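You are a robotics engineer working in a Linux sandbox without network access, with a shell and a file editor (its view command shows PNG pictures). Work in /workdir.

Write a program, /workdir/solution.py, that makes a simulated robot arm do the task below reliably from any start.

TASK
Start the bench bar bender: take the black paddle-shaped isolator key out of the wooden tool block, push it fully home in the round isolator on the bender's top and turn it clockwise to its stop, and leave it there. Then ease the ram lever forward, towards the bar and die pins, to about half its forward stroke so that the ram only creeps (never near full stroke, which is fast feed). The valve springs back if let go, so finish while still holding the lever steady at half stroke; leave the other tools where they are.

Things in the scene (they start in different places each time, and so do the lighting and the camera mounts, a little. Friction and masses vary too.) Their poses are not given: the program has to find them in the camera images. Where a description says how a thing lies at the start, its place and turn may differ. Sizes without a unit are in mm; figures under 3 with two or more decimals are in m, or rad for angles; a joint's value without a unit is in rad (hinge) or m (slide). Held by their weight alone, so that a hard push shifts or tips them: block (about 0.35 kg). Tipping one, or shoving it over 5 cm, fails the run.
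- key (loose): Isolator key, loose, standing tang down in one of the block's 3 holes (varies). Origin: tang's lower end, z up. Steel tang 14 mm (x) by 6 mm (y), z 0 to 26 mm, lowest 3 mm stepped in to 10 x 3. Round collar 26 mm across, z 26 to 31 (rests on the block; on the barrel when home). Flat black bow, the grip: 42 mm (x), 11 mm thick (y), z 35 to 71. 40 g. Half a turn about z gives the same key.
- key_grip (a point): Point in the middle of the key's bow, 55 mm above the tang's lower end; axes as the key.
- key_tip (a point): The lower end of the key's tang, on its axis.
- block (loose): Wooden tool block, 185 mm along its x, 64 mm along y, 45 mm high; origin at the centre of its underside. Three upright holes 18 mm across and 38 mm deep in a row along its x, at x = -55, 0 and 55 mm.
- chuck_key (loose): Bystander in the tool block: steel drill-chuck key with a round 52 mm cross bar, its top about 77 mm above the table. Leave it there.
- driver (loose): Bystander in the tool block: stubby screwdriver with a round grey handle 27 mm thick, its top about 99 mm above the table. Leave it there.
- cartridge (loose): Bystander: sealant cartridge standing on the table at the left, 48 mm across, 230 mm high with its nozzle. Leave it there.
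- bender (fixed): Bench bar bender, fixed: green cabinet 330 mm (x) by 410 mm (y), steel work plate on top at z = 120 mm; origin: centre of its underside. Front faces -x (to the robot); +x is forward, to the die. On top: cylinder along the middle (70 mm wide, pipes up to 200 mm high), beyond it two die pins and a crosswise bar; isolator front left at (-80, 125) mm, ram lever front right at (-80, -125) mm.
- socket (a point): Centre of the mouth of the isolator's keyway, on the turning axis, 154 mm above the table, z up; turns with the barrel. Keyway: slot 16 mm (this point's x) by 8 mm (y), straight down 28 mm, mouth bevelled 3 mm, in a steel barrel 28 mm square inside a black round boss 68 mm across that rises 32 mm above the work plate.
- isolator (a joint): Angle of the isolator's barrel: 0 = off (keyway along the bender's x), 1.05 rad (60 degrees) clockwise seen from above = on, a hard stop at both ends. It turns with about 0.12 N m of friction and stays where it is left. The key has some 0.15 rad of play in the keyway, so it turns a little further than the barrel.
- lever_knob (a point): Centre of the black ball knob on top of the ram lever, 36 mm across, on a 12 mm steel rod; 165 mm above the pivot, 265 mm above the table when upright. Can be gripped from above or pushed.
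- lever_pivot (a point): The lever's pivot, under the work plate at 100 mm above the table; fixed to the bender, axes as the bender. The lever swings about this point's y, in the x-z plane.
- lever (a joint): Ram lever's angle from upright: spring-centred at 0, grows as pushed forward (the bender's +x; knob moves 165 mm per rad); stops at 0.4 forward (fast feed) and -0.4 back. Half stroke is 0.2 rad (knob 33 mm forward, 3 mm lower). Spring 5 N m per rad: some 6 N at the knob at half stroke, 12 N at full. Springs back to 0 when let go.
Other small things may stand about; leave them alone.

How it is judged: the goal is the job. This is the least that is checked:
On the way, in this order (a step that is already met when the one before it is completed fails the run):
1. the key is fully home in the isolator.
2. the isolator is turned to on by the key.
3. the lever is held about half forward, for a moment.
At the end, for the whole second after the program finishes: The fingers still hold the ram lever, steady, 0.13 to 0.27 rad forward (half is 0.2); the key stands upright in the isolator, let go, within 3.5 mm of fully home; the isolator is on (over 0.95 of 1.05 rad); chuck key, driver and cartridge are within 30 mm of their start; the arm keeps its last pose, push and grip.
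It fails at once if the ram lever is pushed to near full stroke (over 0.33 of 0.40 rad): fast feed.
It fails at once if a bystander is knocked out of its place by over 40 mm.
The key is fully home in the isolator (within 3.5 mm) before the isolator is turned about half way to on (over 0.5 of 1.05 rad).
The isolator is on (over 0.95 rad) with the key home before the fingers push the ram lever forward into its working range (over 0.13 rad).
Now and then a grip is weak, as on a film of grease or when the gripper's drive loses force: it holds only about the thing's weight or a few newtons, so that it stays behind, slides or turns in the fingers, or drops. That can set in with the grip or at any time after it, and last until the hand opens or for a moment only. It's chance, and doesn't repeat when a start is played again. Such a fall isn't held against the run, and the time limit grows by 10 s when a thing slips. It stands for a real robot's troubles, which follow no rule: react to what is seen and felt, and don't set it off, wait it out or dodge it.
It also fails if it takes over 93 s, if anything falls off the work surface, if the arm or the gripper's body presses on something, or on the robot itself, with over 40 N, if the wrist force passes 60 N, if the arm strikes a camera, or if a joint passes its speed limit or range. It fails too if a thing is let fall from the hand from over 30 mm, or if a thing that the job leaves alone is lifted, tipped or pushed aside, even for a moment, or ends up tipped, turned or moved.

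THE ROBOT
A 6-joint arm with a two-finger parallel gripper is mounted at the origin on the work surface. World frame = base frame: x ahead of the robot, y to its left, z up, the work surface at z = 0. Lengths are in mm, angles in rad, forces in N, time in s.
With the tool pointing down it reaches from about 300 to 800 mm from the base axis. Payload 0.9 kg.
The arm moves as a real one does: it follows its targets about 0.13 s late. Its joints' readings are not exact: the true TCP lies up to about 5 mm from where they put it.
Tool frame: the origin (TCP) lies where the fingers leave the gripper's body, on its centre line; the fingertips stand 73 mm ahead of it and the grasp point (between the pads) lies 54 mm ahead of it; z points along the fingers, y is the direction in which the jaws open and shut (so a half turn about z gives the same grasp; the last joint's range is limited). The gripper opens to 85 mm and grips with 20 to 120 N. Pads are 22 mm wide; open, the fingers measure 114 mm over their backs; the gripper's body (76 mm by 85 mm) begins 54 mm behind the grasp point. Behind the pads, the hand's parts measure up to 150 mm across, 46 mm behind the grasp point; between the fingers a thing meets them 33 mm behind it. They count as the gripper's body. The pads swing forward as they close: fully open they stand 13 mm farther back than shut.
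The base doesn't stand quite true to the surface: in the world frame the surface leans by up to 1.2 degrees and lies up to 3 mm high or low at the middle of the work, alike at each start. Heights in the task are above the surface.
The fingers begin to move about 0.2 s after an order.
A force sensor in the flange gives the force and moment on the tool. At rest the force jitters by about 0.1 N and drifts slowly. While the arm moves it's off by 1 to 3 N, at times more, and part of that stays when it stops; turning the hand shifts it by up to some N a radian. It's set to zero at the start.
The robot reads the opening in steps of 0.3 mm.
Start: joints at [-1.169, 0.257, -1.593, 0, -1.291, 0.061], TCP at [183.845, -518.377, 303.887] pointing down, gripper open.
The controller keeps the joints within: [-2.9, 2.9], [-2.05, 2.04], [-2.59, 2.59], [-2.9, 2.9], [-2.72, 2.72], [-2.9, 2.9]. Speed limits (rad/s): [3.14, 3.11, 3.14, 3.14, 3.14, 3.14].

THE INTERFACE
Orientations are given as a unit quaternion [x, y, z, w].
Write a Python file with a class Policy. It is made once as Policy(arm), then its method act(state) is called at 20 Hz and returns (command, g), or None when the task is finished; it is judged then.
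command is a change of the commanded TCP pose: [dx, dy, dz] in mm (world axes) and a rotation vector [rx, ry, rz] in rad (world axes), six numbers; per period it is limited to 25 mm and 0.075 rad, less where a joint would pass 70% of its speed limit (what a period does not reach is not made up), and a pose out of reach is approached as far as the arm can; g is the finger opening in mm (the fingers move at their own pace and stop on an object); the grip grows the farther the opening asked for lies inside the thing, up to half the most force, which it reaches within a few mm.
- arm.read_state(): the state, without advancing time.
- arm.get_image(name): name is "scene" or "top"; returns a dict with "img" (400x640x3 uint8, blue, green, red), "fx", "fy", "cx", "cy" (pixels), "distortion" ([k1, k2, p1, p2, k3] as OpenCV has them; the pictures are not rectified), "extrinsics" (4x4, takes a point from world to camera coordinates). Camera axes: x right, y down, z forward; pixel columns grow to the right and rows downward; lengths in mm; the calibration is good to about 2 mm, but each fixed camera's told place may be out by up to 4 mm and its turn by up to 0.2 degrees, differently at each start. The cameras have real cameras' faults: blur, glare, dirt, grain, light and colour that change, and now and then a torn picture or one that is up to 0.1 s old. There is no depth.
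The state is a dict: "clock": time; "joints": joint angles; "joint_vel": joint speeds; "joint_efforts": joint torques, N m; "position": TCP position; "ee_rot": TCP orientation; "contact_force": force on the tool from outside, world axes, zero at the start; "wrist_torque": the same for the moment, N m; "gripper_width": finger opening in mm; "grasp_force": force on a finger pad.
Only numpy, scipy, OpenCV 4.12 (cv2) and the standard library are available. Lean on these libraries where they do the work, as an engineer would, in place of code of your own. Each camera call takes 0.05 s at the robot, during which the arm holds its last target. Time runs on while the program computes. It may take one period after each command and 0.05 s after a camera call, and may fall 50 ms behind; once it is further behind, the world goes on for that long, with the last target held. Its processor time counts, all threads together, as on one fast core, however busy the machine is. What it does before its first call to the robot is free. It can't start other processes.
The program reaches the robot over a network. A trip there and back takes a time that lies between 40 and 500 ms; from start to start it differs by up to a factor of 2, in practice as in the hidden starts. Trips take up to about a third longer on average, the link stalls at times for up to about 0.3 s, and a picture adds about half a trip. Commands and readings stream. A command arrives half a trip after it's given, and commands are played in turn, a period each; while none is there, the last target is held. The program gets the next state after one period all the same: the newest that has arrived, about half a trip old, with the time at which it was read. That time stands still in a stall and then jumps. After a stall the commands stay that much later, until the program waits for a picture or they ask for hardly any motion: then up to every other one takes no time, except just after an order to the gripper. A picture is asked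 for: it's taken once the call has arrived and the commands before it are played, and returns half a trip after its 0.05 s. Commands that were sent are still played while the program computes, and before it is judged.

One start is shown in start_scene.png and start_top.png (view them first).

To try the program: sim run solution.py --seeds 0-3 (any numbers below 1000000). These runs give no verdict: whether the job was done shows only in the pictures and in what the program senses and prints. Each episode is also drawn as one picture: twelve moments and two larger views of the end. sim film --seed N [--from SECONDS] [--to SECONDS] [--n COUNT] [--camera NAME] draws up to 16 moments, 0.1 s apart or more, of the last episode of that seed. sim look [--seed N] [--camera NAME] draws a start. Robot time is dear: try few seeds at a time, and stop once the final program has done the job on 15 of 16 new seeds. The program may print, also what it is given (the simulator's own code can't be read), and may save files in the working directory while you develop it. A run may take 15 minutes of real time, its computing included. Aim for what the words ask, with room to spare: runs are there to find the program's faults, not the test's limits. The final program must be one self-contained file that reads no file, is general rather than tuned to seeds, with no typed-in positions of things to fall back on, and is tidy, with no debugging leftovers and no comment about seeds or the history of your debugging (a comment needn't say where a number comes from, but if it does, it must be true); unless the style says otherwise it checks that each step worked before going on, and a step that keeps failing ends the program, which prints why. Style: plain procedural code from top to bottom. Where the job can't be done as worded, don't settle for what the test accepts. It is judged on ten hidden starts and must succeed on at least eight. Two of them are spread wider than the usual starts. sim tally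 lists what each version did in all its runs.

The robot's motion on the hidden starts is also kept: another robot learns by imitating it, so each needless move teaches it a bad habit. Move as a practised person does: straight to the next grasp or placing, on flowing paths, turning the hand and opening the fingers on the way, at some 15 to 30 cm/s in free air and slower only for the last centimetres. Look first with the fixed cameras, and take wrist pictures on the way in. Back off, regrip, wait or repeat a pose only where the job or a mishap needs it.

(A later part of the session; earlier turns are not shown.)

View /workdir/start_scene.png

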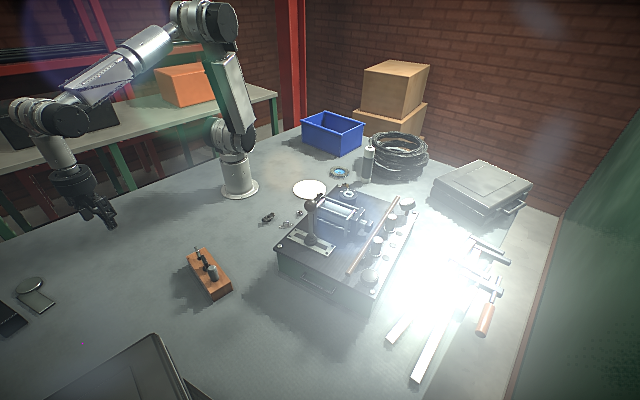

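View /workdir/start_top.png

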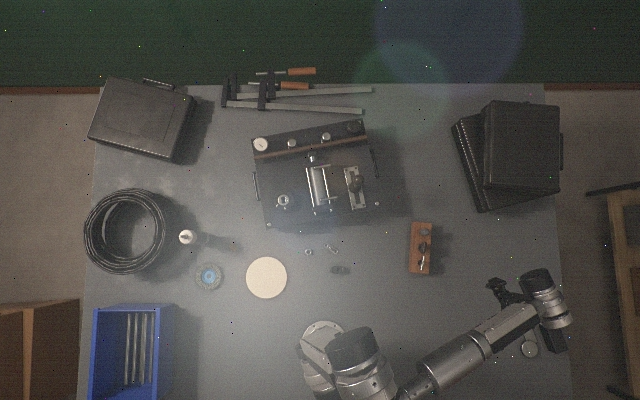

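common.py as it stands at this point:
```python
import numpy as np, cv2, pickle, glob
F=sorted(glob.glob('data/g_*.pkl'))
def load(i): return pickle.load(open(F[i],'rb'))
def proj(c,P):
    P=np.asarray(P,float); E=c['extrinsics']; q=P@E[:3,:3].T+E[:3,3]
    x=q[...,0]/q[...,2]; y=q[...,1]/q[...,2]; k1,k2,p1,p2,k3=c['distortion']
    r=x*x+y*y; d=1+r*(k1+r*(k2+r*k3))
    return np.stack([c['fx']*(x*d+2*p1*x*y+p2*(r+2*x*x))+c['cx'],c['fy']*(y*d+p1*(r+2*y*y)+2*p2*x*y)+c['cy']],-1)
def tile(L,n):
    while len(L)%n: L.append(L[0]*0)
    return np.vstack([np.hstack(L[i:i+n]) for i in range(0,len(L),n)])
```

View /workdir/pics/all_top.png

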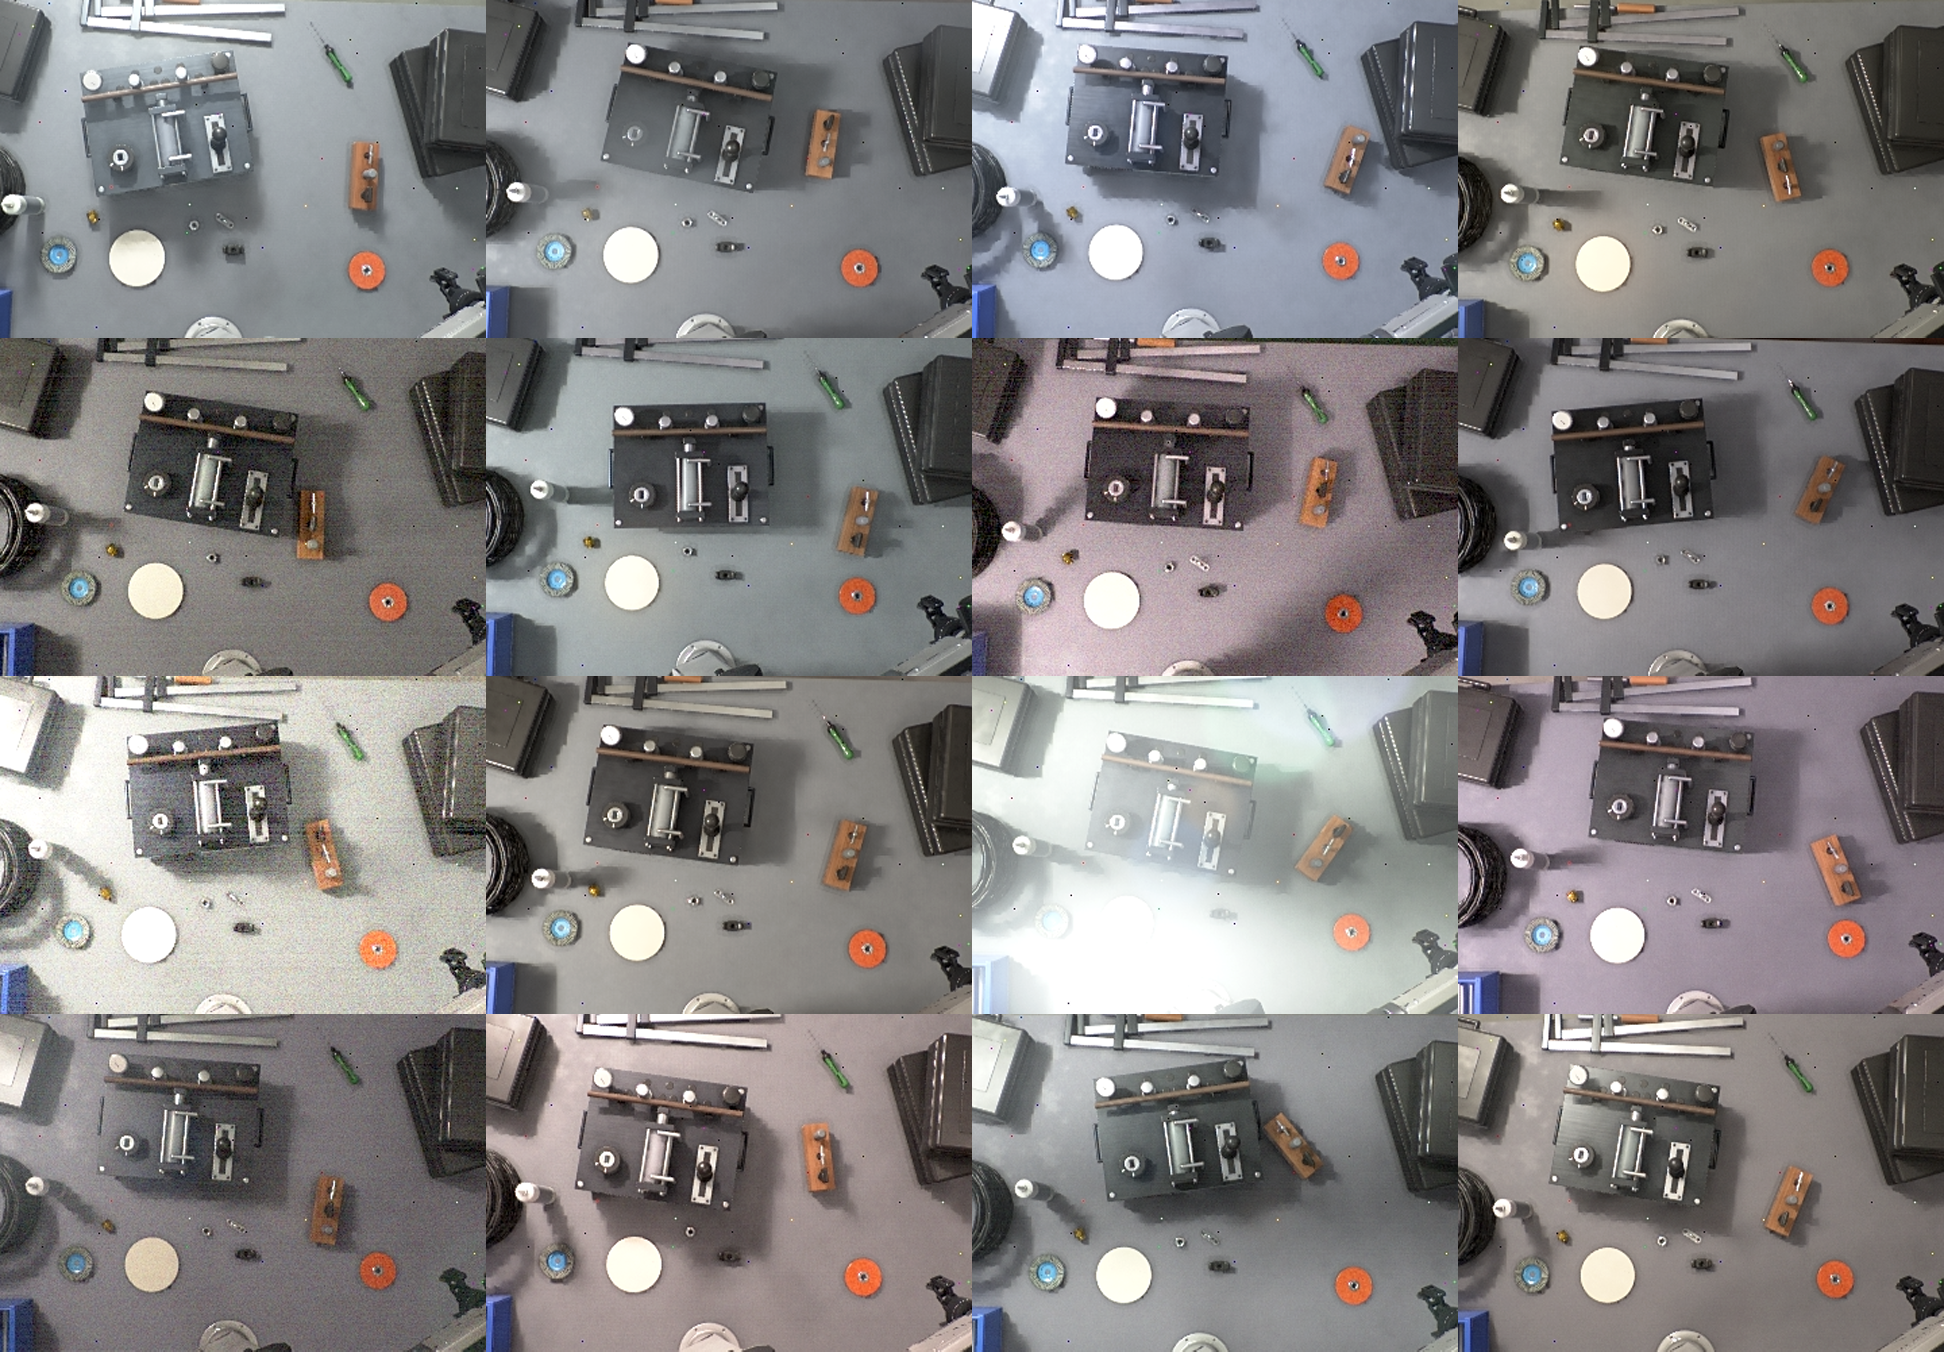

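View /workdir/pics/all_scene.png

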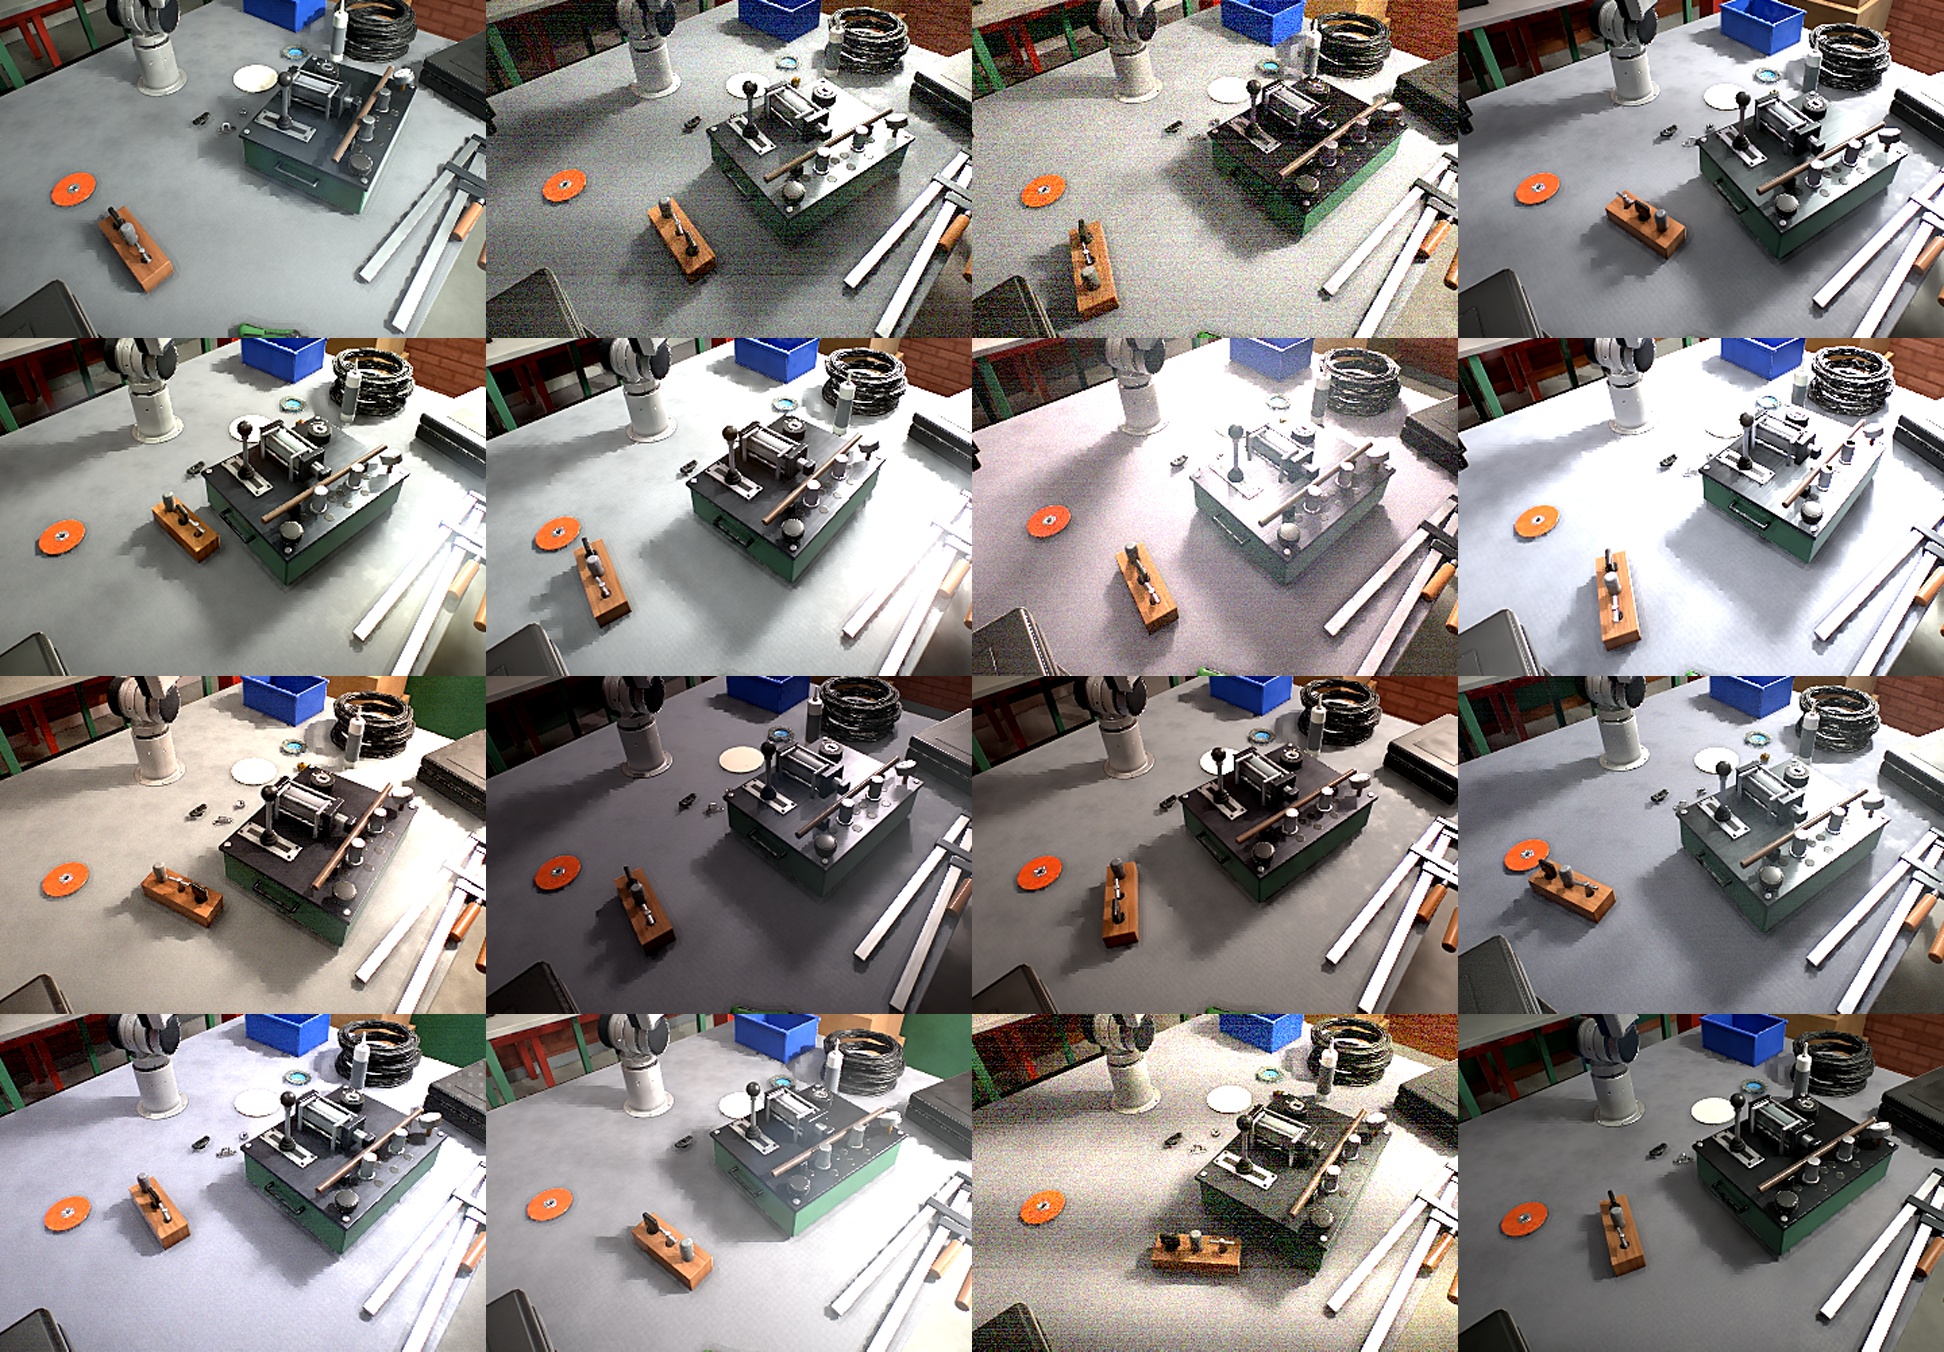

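```bash
cd /workdir; cat >> common.py <<'E'
def mean(d,n,k=4):
    c=dict(d[n][0]); c['img']=np.mean([x['img'] for x in d[n][:k]],0).astype(np.float32); return c
def rect(c,cx,cy,yaw,z,hx,hy,s):
    # picture with +x up, +y left
    u=np.arange(hx,-hx-1e-6,-s); v=np.arange(hy,-hy-1e-6,-s)
    U,V=np.meshgrid(u,v,indexing='ij'); co,si=np.cos(yaw),np.sin(yaw)
    P=np.stack([cx+co*U-si*V,cy+si*U+co*V,U*0+z],-1)
    p=proj(c,P).astype(np.float32)
    return cv2.remap(c['img'],p[...,0],p[...,1],cv2.INTER_CUBIC)
def back(c,px,z):
    K=np.array([[c['fx'],0,c['cx']],[0,c['fy'],c['cy']],[0,0,1]])
    n=cv2.undistortPoints(np.array(px,float).reshape(-1,1,2),K,c['distortion']).reshape(2)
    E=c['extrinsics'];R=E[:3,:3];o=-R.T@E[:3,3];d=R.T@np.r_[n,1]
    return o+d*(z-o[2])/d[2]
E
python3 -c "
from common import *
B=[(366,175),(823,144),(1347,162),(1781,168),(311,524),(858,521),(1320,492),(1820,490),(324,854),(845,855),(1326,849),(1834,870),(327,1210),(819,1157),(1294,1146),(1788,1200)]
L=[];M=[]
for i in range(16):
    d=load(i); c=mean(d,'top'); px=np.array([B[i][0]%486/1.35+160,B[i][1]%338/1.35+80]); P=back(c,px,45); print(i,P.round())
    x,y=px.astype(int); L.append(cv2.resize(c['img'][y-34:y+34,x-30:x+30],None,fx=6,fy=6,interpolation=cv2.INTER_CUBIC))
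    c=mean(d,'scene'); x,y=proj(c,P).astype(int); M.append(cv2.resize(c['img'][y-40:y+34,x-38:x+38],None,fx=5,fy=5,interpolation=cv2.INTER_CUBIC))
cv2.imwrite('pics/a.png',tile(L,4));cv2.imwrite('pics/b.png',tile(M,4))
d=load(9);c=mean(d,'top');a=cv2.resize(c['img'][100:235,220:380],None,fx=6,fy=6,interpolation=cv2.INTER_CUBIC)
d=load(3);c=mean(d,'scene');b=cv2.resize(c['img'][175:310,295:465],None,fx=6,fy=6,interpolation=cv2.INTER_CUBIC)
cv2.imwrite('pics/c.png',np.hstack([a,b]))
for n in ('top','scene'):
  E=d[n][0]['extrinsics'];print(-E[:3,:3].T@E[:3,3])
"
```

View /workdir/pics/a.png

View /workdir/pics/b.png

View /workdir/pics/c.png

```text
0 [ 478. -412.   45.]
1 [ 557. -319.   45.]
2 [ 493. -441.   45.]
3 [ 495. -291.   45.]
4 [ 428. -213.   45.]
5 [ 426. -424.   45.]
6 [ 548. -357.   45.]
7 [ 539. -393.   45.]
8 [ 478. -267.   45.]
9 [ 470. -358.   45.]
10 [ 444. -348.   45.]
11 [ 402. -391.   45.]
12 [ 392. -276.   45.]
13 [ 545. -291.   45.]
14 [ 601. -255.   45.]
15 [ 439. -297.   45.]
[ 400.47590552    5.92324361 1391.13941237]
[1018.99971847 -526.06900035  735.44075621]
[ WARN:0@0.158] global loadsave.cpp:1063 imwrite_ Unsupported depth image for selected encoder is fallbacked to CV_8U.
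```

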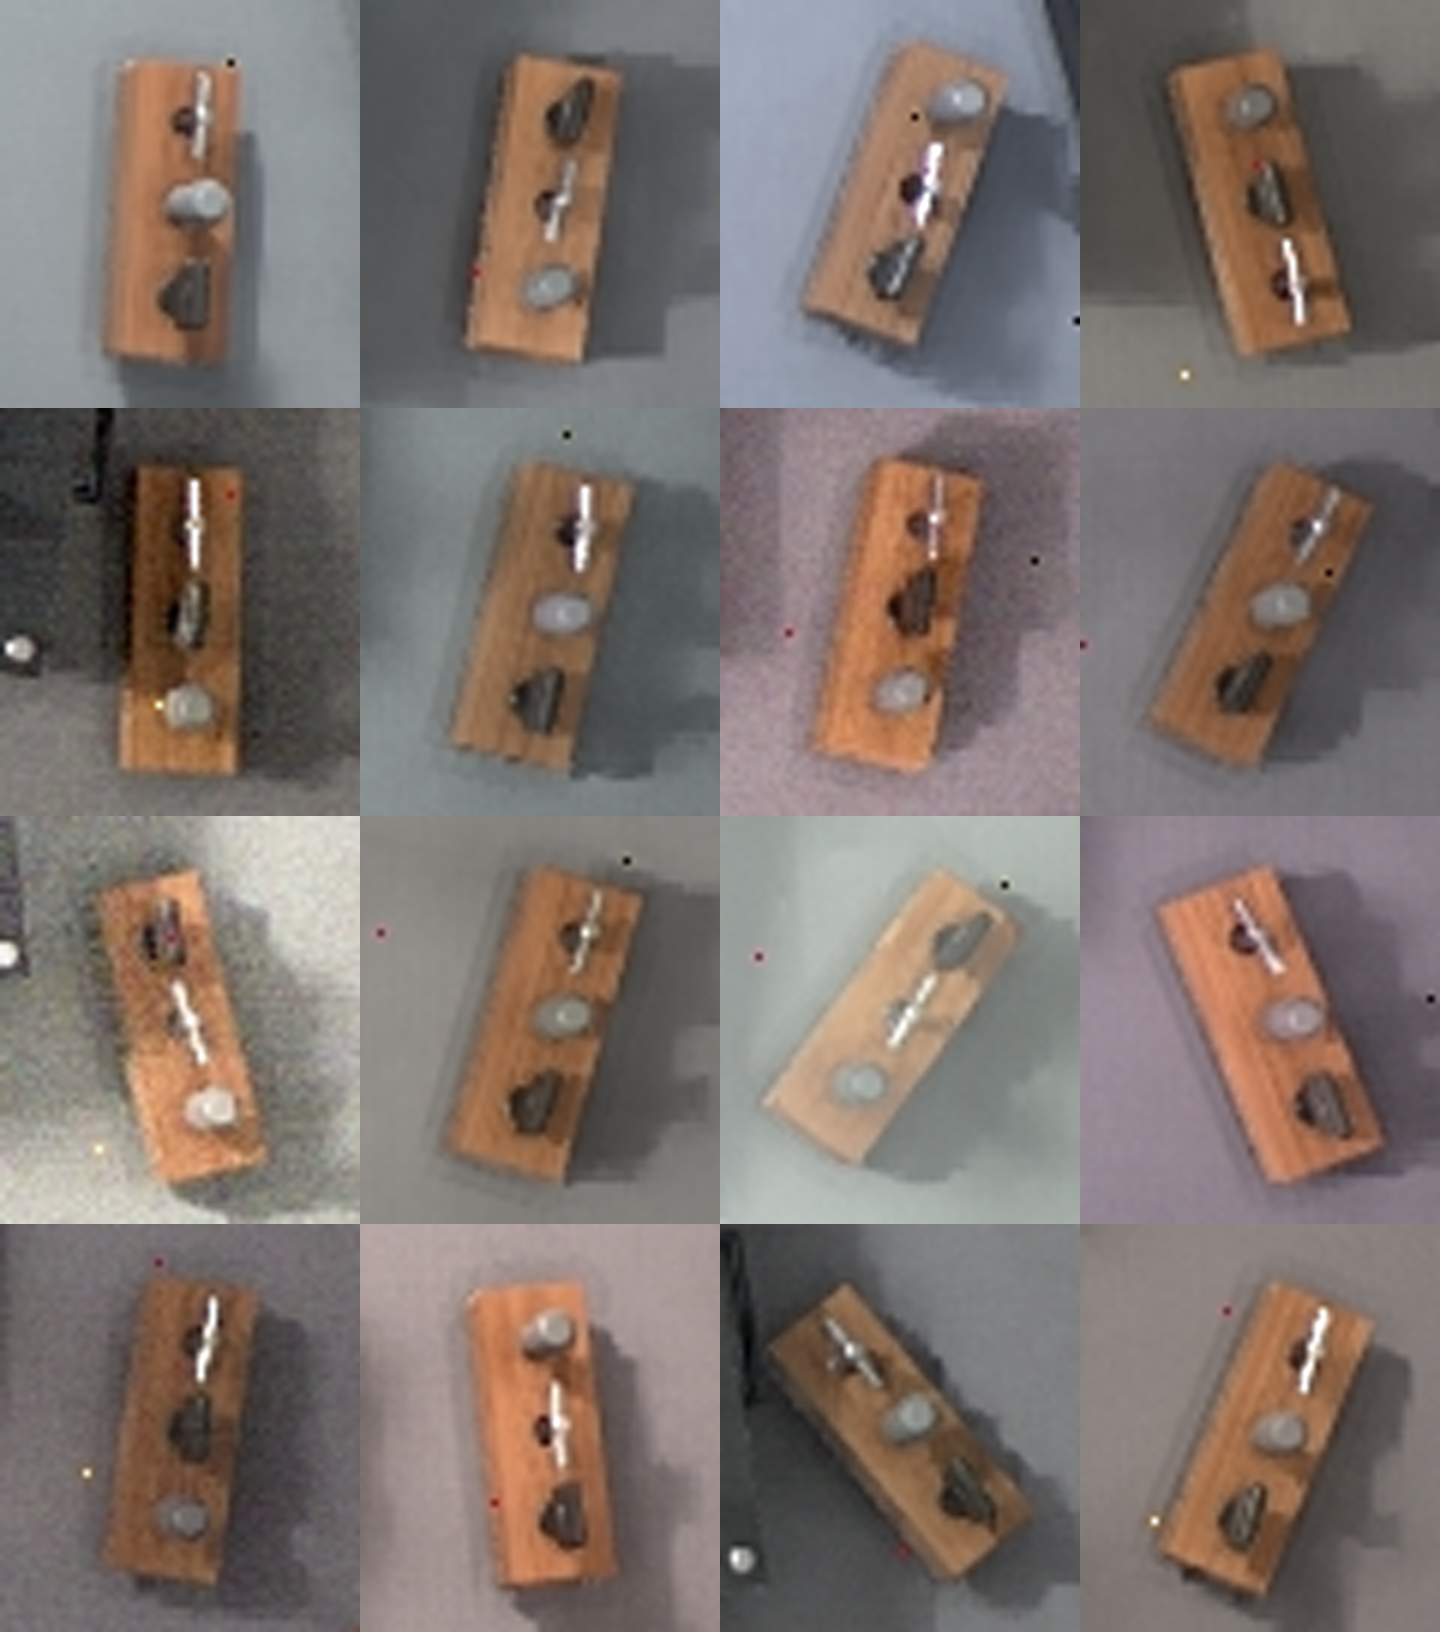

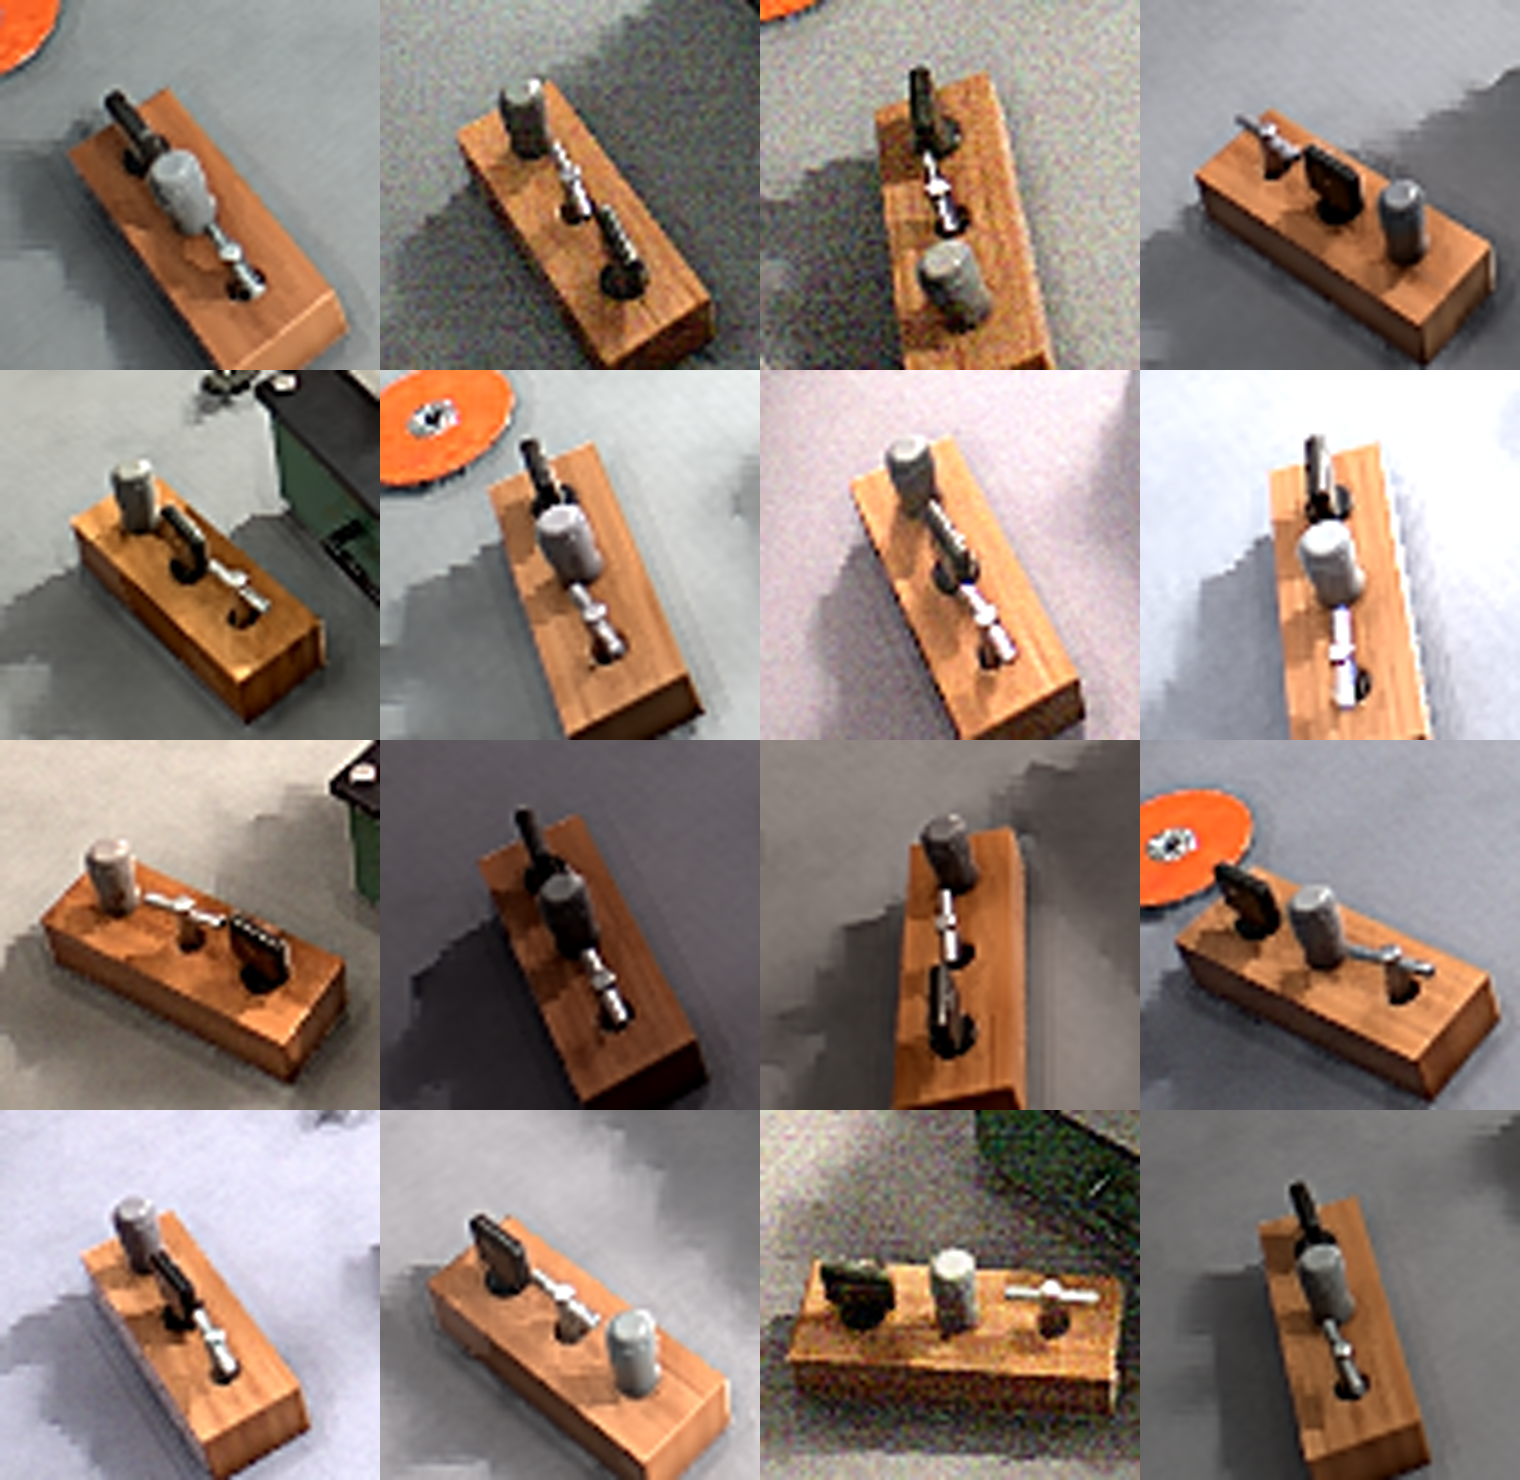

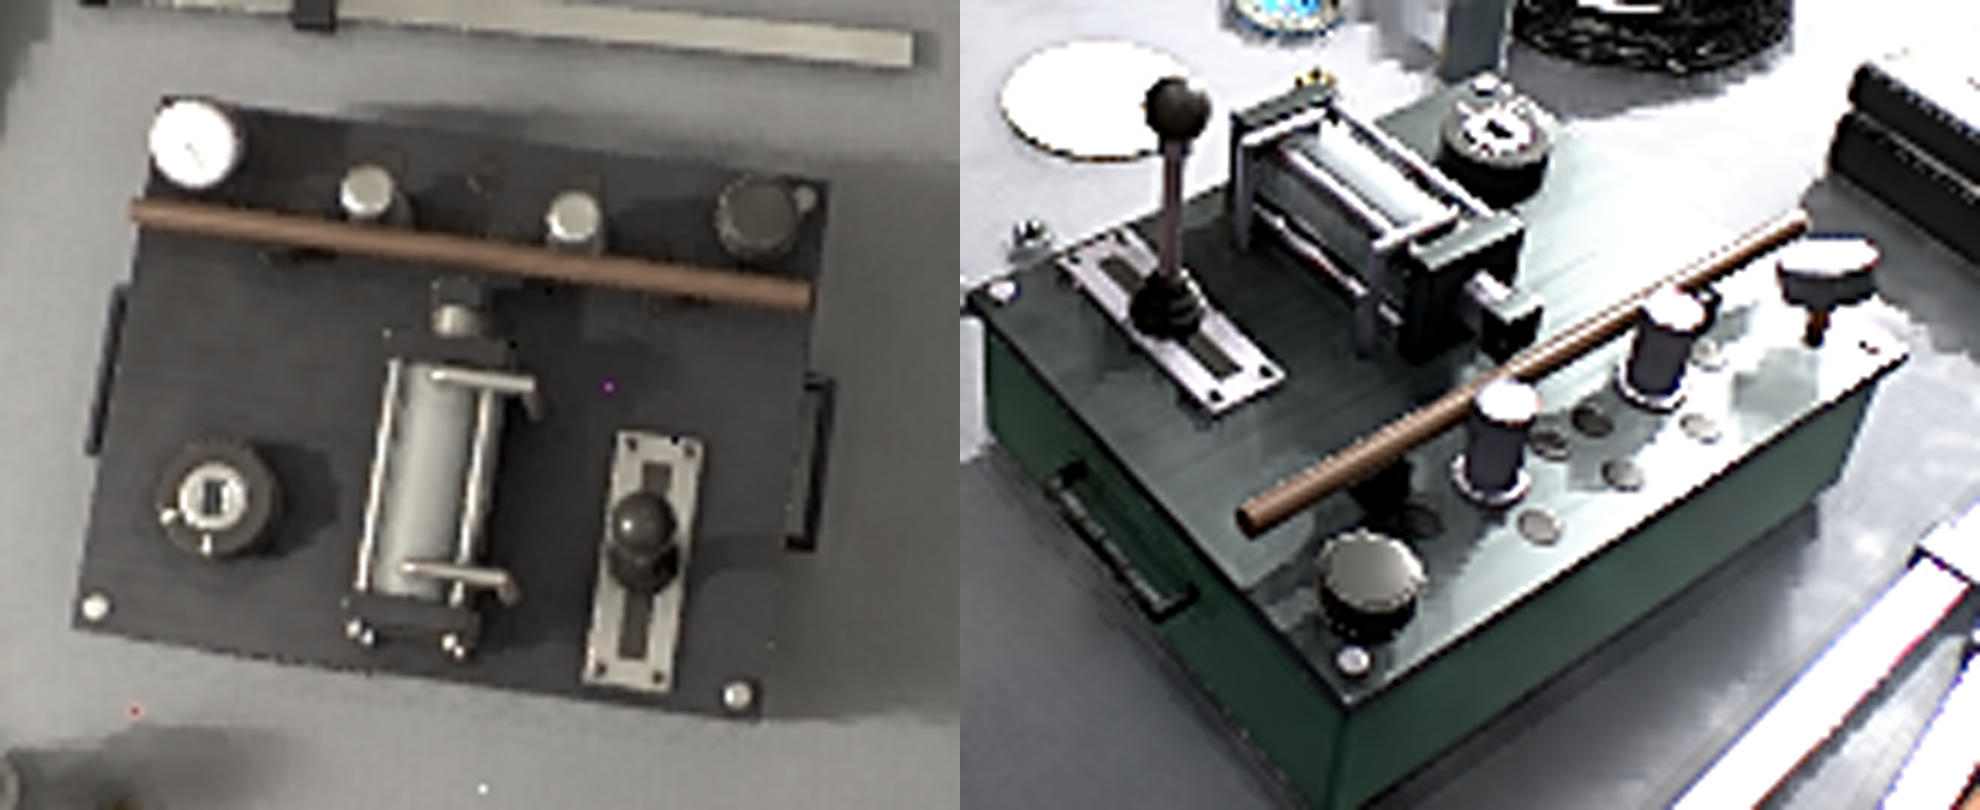

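```bash
cd /workdir; cat > m1.py <<'E'
from common import *
from scipy.optimize import minimize
def norm(img):
    g=np.log(img.mean(2)+10); h=g-cv2.GaussianBlur(g,(0,0),5); return h/np.sqrt(cv2.GaussianBlur(h*h,(0,0),12)+1e-4)
d=load(9);c=mean(d,'top')
co=[back(c,np.array(p)/6+[220,100]-np.array([5/12,5/12]),120) for p in [(73,627),(760,717),(829,180),(160,97)]]
co=np.array(co);print(co,np.linalg.norm(co-np.roll(co,1,0),axis=1))
ctr=co.mean(0); v=co[2]+co[3]-co[0]-co[1]; yaw=np.arctan2(v[1],v[0]);print(ctr,yaw)
c['img']=norm(c['img']); T=rect(c,*ctr[:2],yaw,120,170,210,3)
poses=[];acc=[]
for i in range(16):
    c0=mean(load(i),'top'); c=dict(c0); c['img']=norm(c['img']); best=[]
    for a in np.arange(-.4,.41,.04):
        R=rect(c,600,0,a,120,350,390,3); m=cv2.matchTemplate(R,T,cv2.TM_CCOEFF_NORMED); _,s,_,l=cv2.minMaxLoc(m)
        u=180-3*l[1]; w=180-3*l[0]; best.append((s,600+np.cos(a)*u-np.sin(a)*w,np.sin(a)*u+np.cos(a)*w,a))
    b=max(best)
    W=np.zeros_like(T); W[55:,:]=1; W[:,55:88]=0
    f=lambda p:-np.corrcoef(rect(c,p[0],p[1],p[2]/200,120,170,210,3)[W>0],T[W>0])[0,1]
    p0=np.array([b[1],b[2],b[3]*200]);r=minimize(f,p0,method='Nelder-Mead',options=dict(initial_simplex=p0+np.vstack([[0,0,0],2*np.eye(3)]),xatol=.05))
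    p=r.x/[1,1,200];print(i,np.round(b,2),p.round(3),-r.fun); poses.append(p)
    acc.append(rect(c0,*p,120,190,230,1/3))
np.save('data/poses.npy',poses)
A=np.mean(acc,0)
for k in range(-180,181,20):
    cv2.putText(A,str(k),(0,int((190-k)*3)+4),0,.4,(0,255,255)); 
for k in range(-220,221,20):
    cv2.putText(A,str(k),(int((230-k)*3)-10,12),0,.4,(0,255,255))
for a in range(-180,181,20):
  for b in range(-220,221,20): A[(190-a)*3,(230-b)*3]=(0,255,255)
cv2.imwrite('pics/a.png',A)
E
python3 m1.py
```

View /workdir/pics/a.png

```text
[[475.39602109 344.96015028 120.        ]
 [434.27511625 -58.30294984 120.        ]
 [756.41893037 -92.55641249 120.        ]
 [797.56170751 310.89355662 120.        ]] [323.9618223  405.35423611 323.95977634 405.54235992]
[615.91294381 126.24858614 120.        ] -0.10564133274585041
0 [4.1000e-01 6.0859e+02 1.3509e+02 1.6000e-01] [6.05742e+02 1.38222e+02 1.84000e-01] 0.5125974319177742
1 [ 7.9000e-01  6.1661e+02  5.1730e+01 -2.0000e-01] [ 6.18012e+02  5.22560e+01 -1.91000e-01] 0.7984894845929725
2 [ 7.2000e-01  6.3327e+02  1.1471e+02 -8.0000e-02] [ 6.34215e+02  1.16099e+02 -8.40000e-02] 0.8098536530109923
3 [ 8.8000e-01  6.4348e+02  8.1110e+01 -1.6000e-01] [ 6.43824e+02  8.17670e+01 -1.67000e-01] 0.9120402128569803
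4 [ 7.8000e-01  5.8491e+02  5.7130e+01 -1.6000e-01] [ 5.86444e+02  5.67220e+01 -1.61000e-01] 0.8026326960089852
5 [7.1000e-01 5.6822e+02 4.3760e+01 4.0000e-02] [5.68425e+02 4.47870e+01 3.50000e-02] 0.7460567386943082
6 [ 7.1000e-01  6.0839e+02  5.9710e+01 -4.0000e-02] [ 6.09768e+02  6.07490e+01 -4.40000e-02] 0.7232161370114061
7 [8.1000e-01 5.8980e+02 1.3475e+02 1.2000e-01] [5.89489e+02 1.35988e+02 1.18000e-01] 0.7864726640826809
8 [5.7000e-01 6.4453e+02 5.6740e+01 1.2000e-01] [6.42904e+02 5.66520e+01 1.12000e-01] 0.60742516287226
9 [ 8.9000e-01  6.1508e+02  1.2509e+02 -1.2000e-01] [ 6.15906e+02  1.26253e+02 -1.06000e-01] 0.99997278693255
10 [ 6.7000e-01  5.6726e+02  8.0100e+01 -2.0000e-01] [ 5.67528e+02  8.10850e+01 -1.84000e-01] 0.8132536800741479
11 [ 7.0000e-01  6.4482e+02  4.5960e+01 -1.2000e-01] [ 6.4335e+02  4.7350e+01 -1.3700e-01] 0.7963617199857976
12 [ 6.6000e-01  6.4320e+02  1.2595e+02 -8.0000e-02] [ 6.42693e+02  1.26461e+02 -9.30000e-02] 0.7272530856796002
13 [ 6.8000e-01  5.8340e+02  1.3798e+02 -1.2000e-01] [ 5.82791e+02  1.37489e+02 -1.27000e-01] 0.7395619283846583
14 [5.4000e-01 6.3783e+02 6.6880e+01 1.6000e-01] [6.3652e+02 6.6607e+01 1.5100e-01] 0.6139488446010399
15 [ 6.0000e-01  6.2208e+02  1.1799e+02 -1.6000e-01] [ 6.22512e+02  1.18304e+02 -1.79000e-01] 0.755684818780746
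[ WARN:0@3.558] global loadsave.cpp:1063 imwrite_ Unsupported depth image for selected encoder is fallbacked to CV_8U.
```

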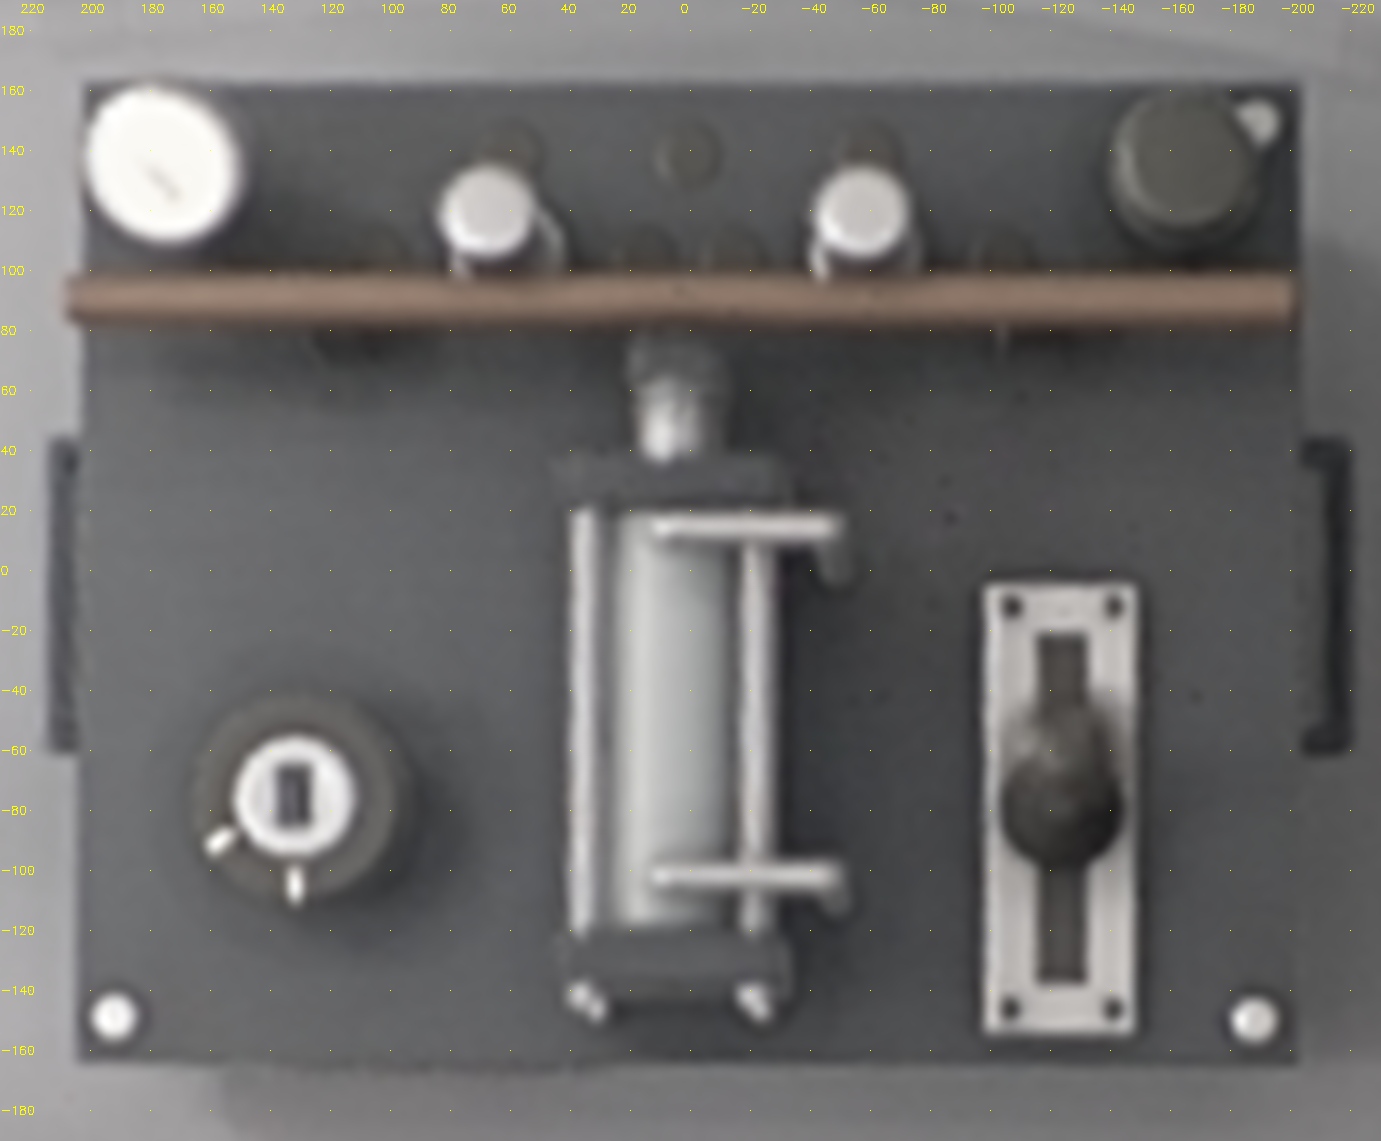

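```bash
cd /workdir; cat > m2.py <<'E'
from common import *
from scipy.optimize import least_squares
poses=np.load('data/poses.npy')
# mean scene views, rectified at several heights, to read heights of features
out=[]
D=[mean(load(i),'scene') for i in range(16)]
for z in (120,150,180):
    A=np.mean([rect(c,*p,z,190,230,.5) for c,p in zip(D,poses)],0)
    for k in range(-180,181,20): cv2.putText(A,str(k),(0,int((190-k)*2)+4),0,.4,(0,255,255))
    for k in range(-220,221,20): cv2.putText(A,str(k),(int((230-k)*2)-10,12),0,.35,(0,255,255))
    for a in range(-180,181,20):
      for b in range(-220,221,20): A[(190-a)*2,(230-b)*2]=(0,255,255)
    out.append(A)
cv2.imwrite('pics/a.png',tile(out,2).clip(0,255).astype('u1'))
E
python3 m2.py
```

View /workdir/pics/a.png

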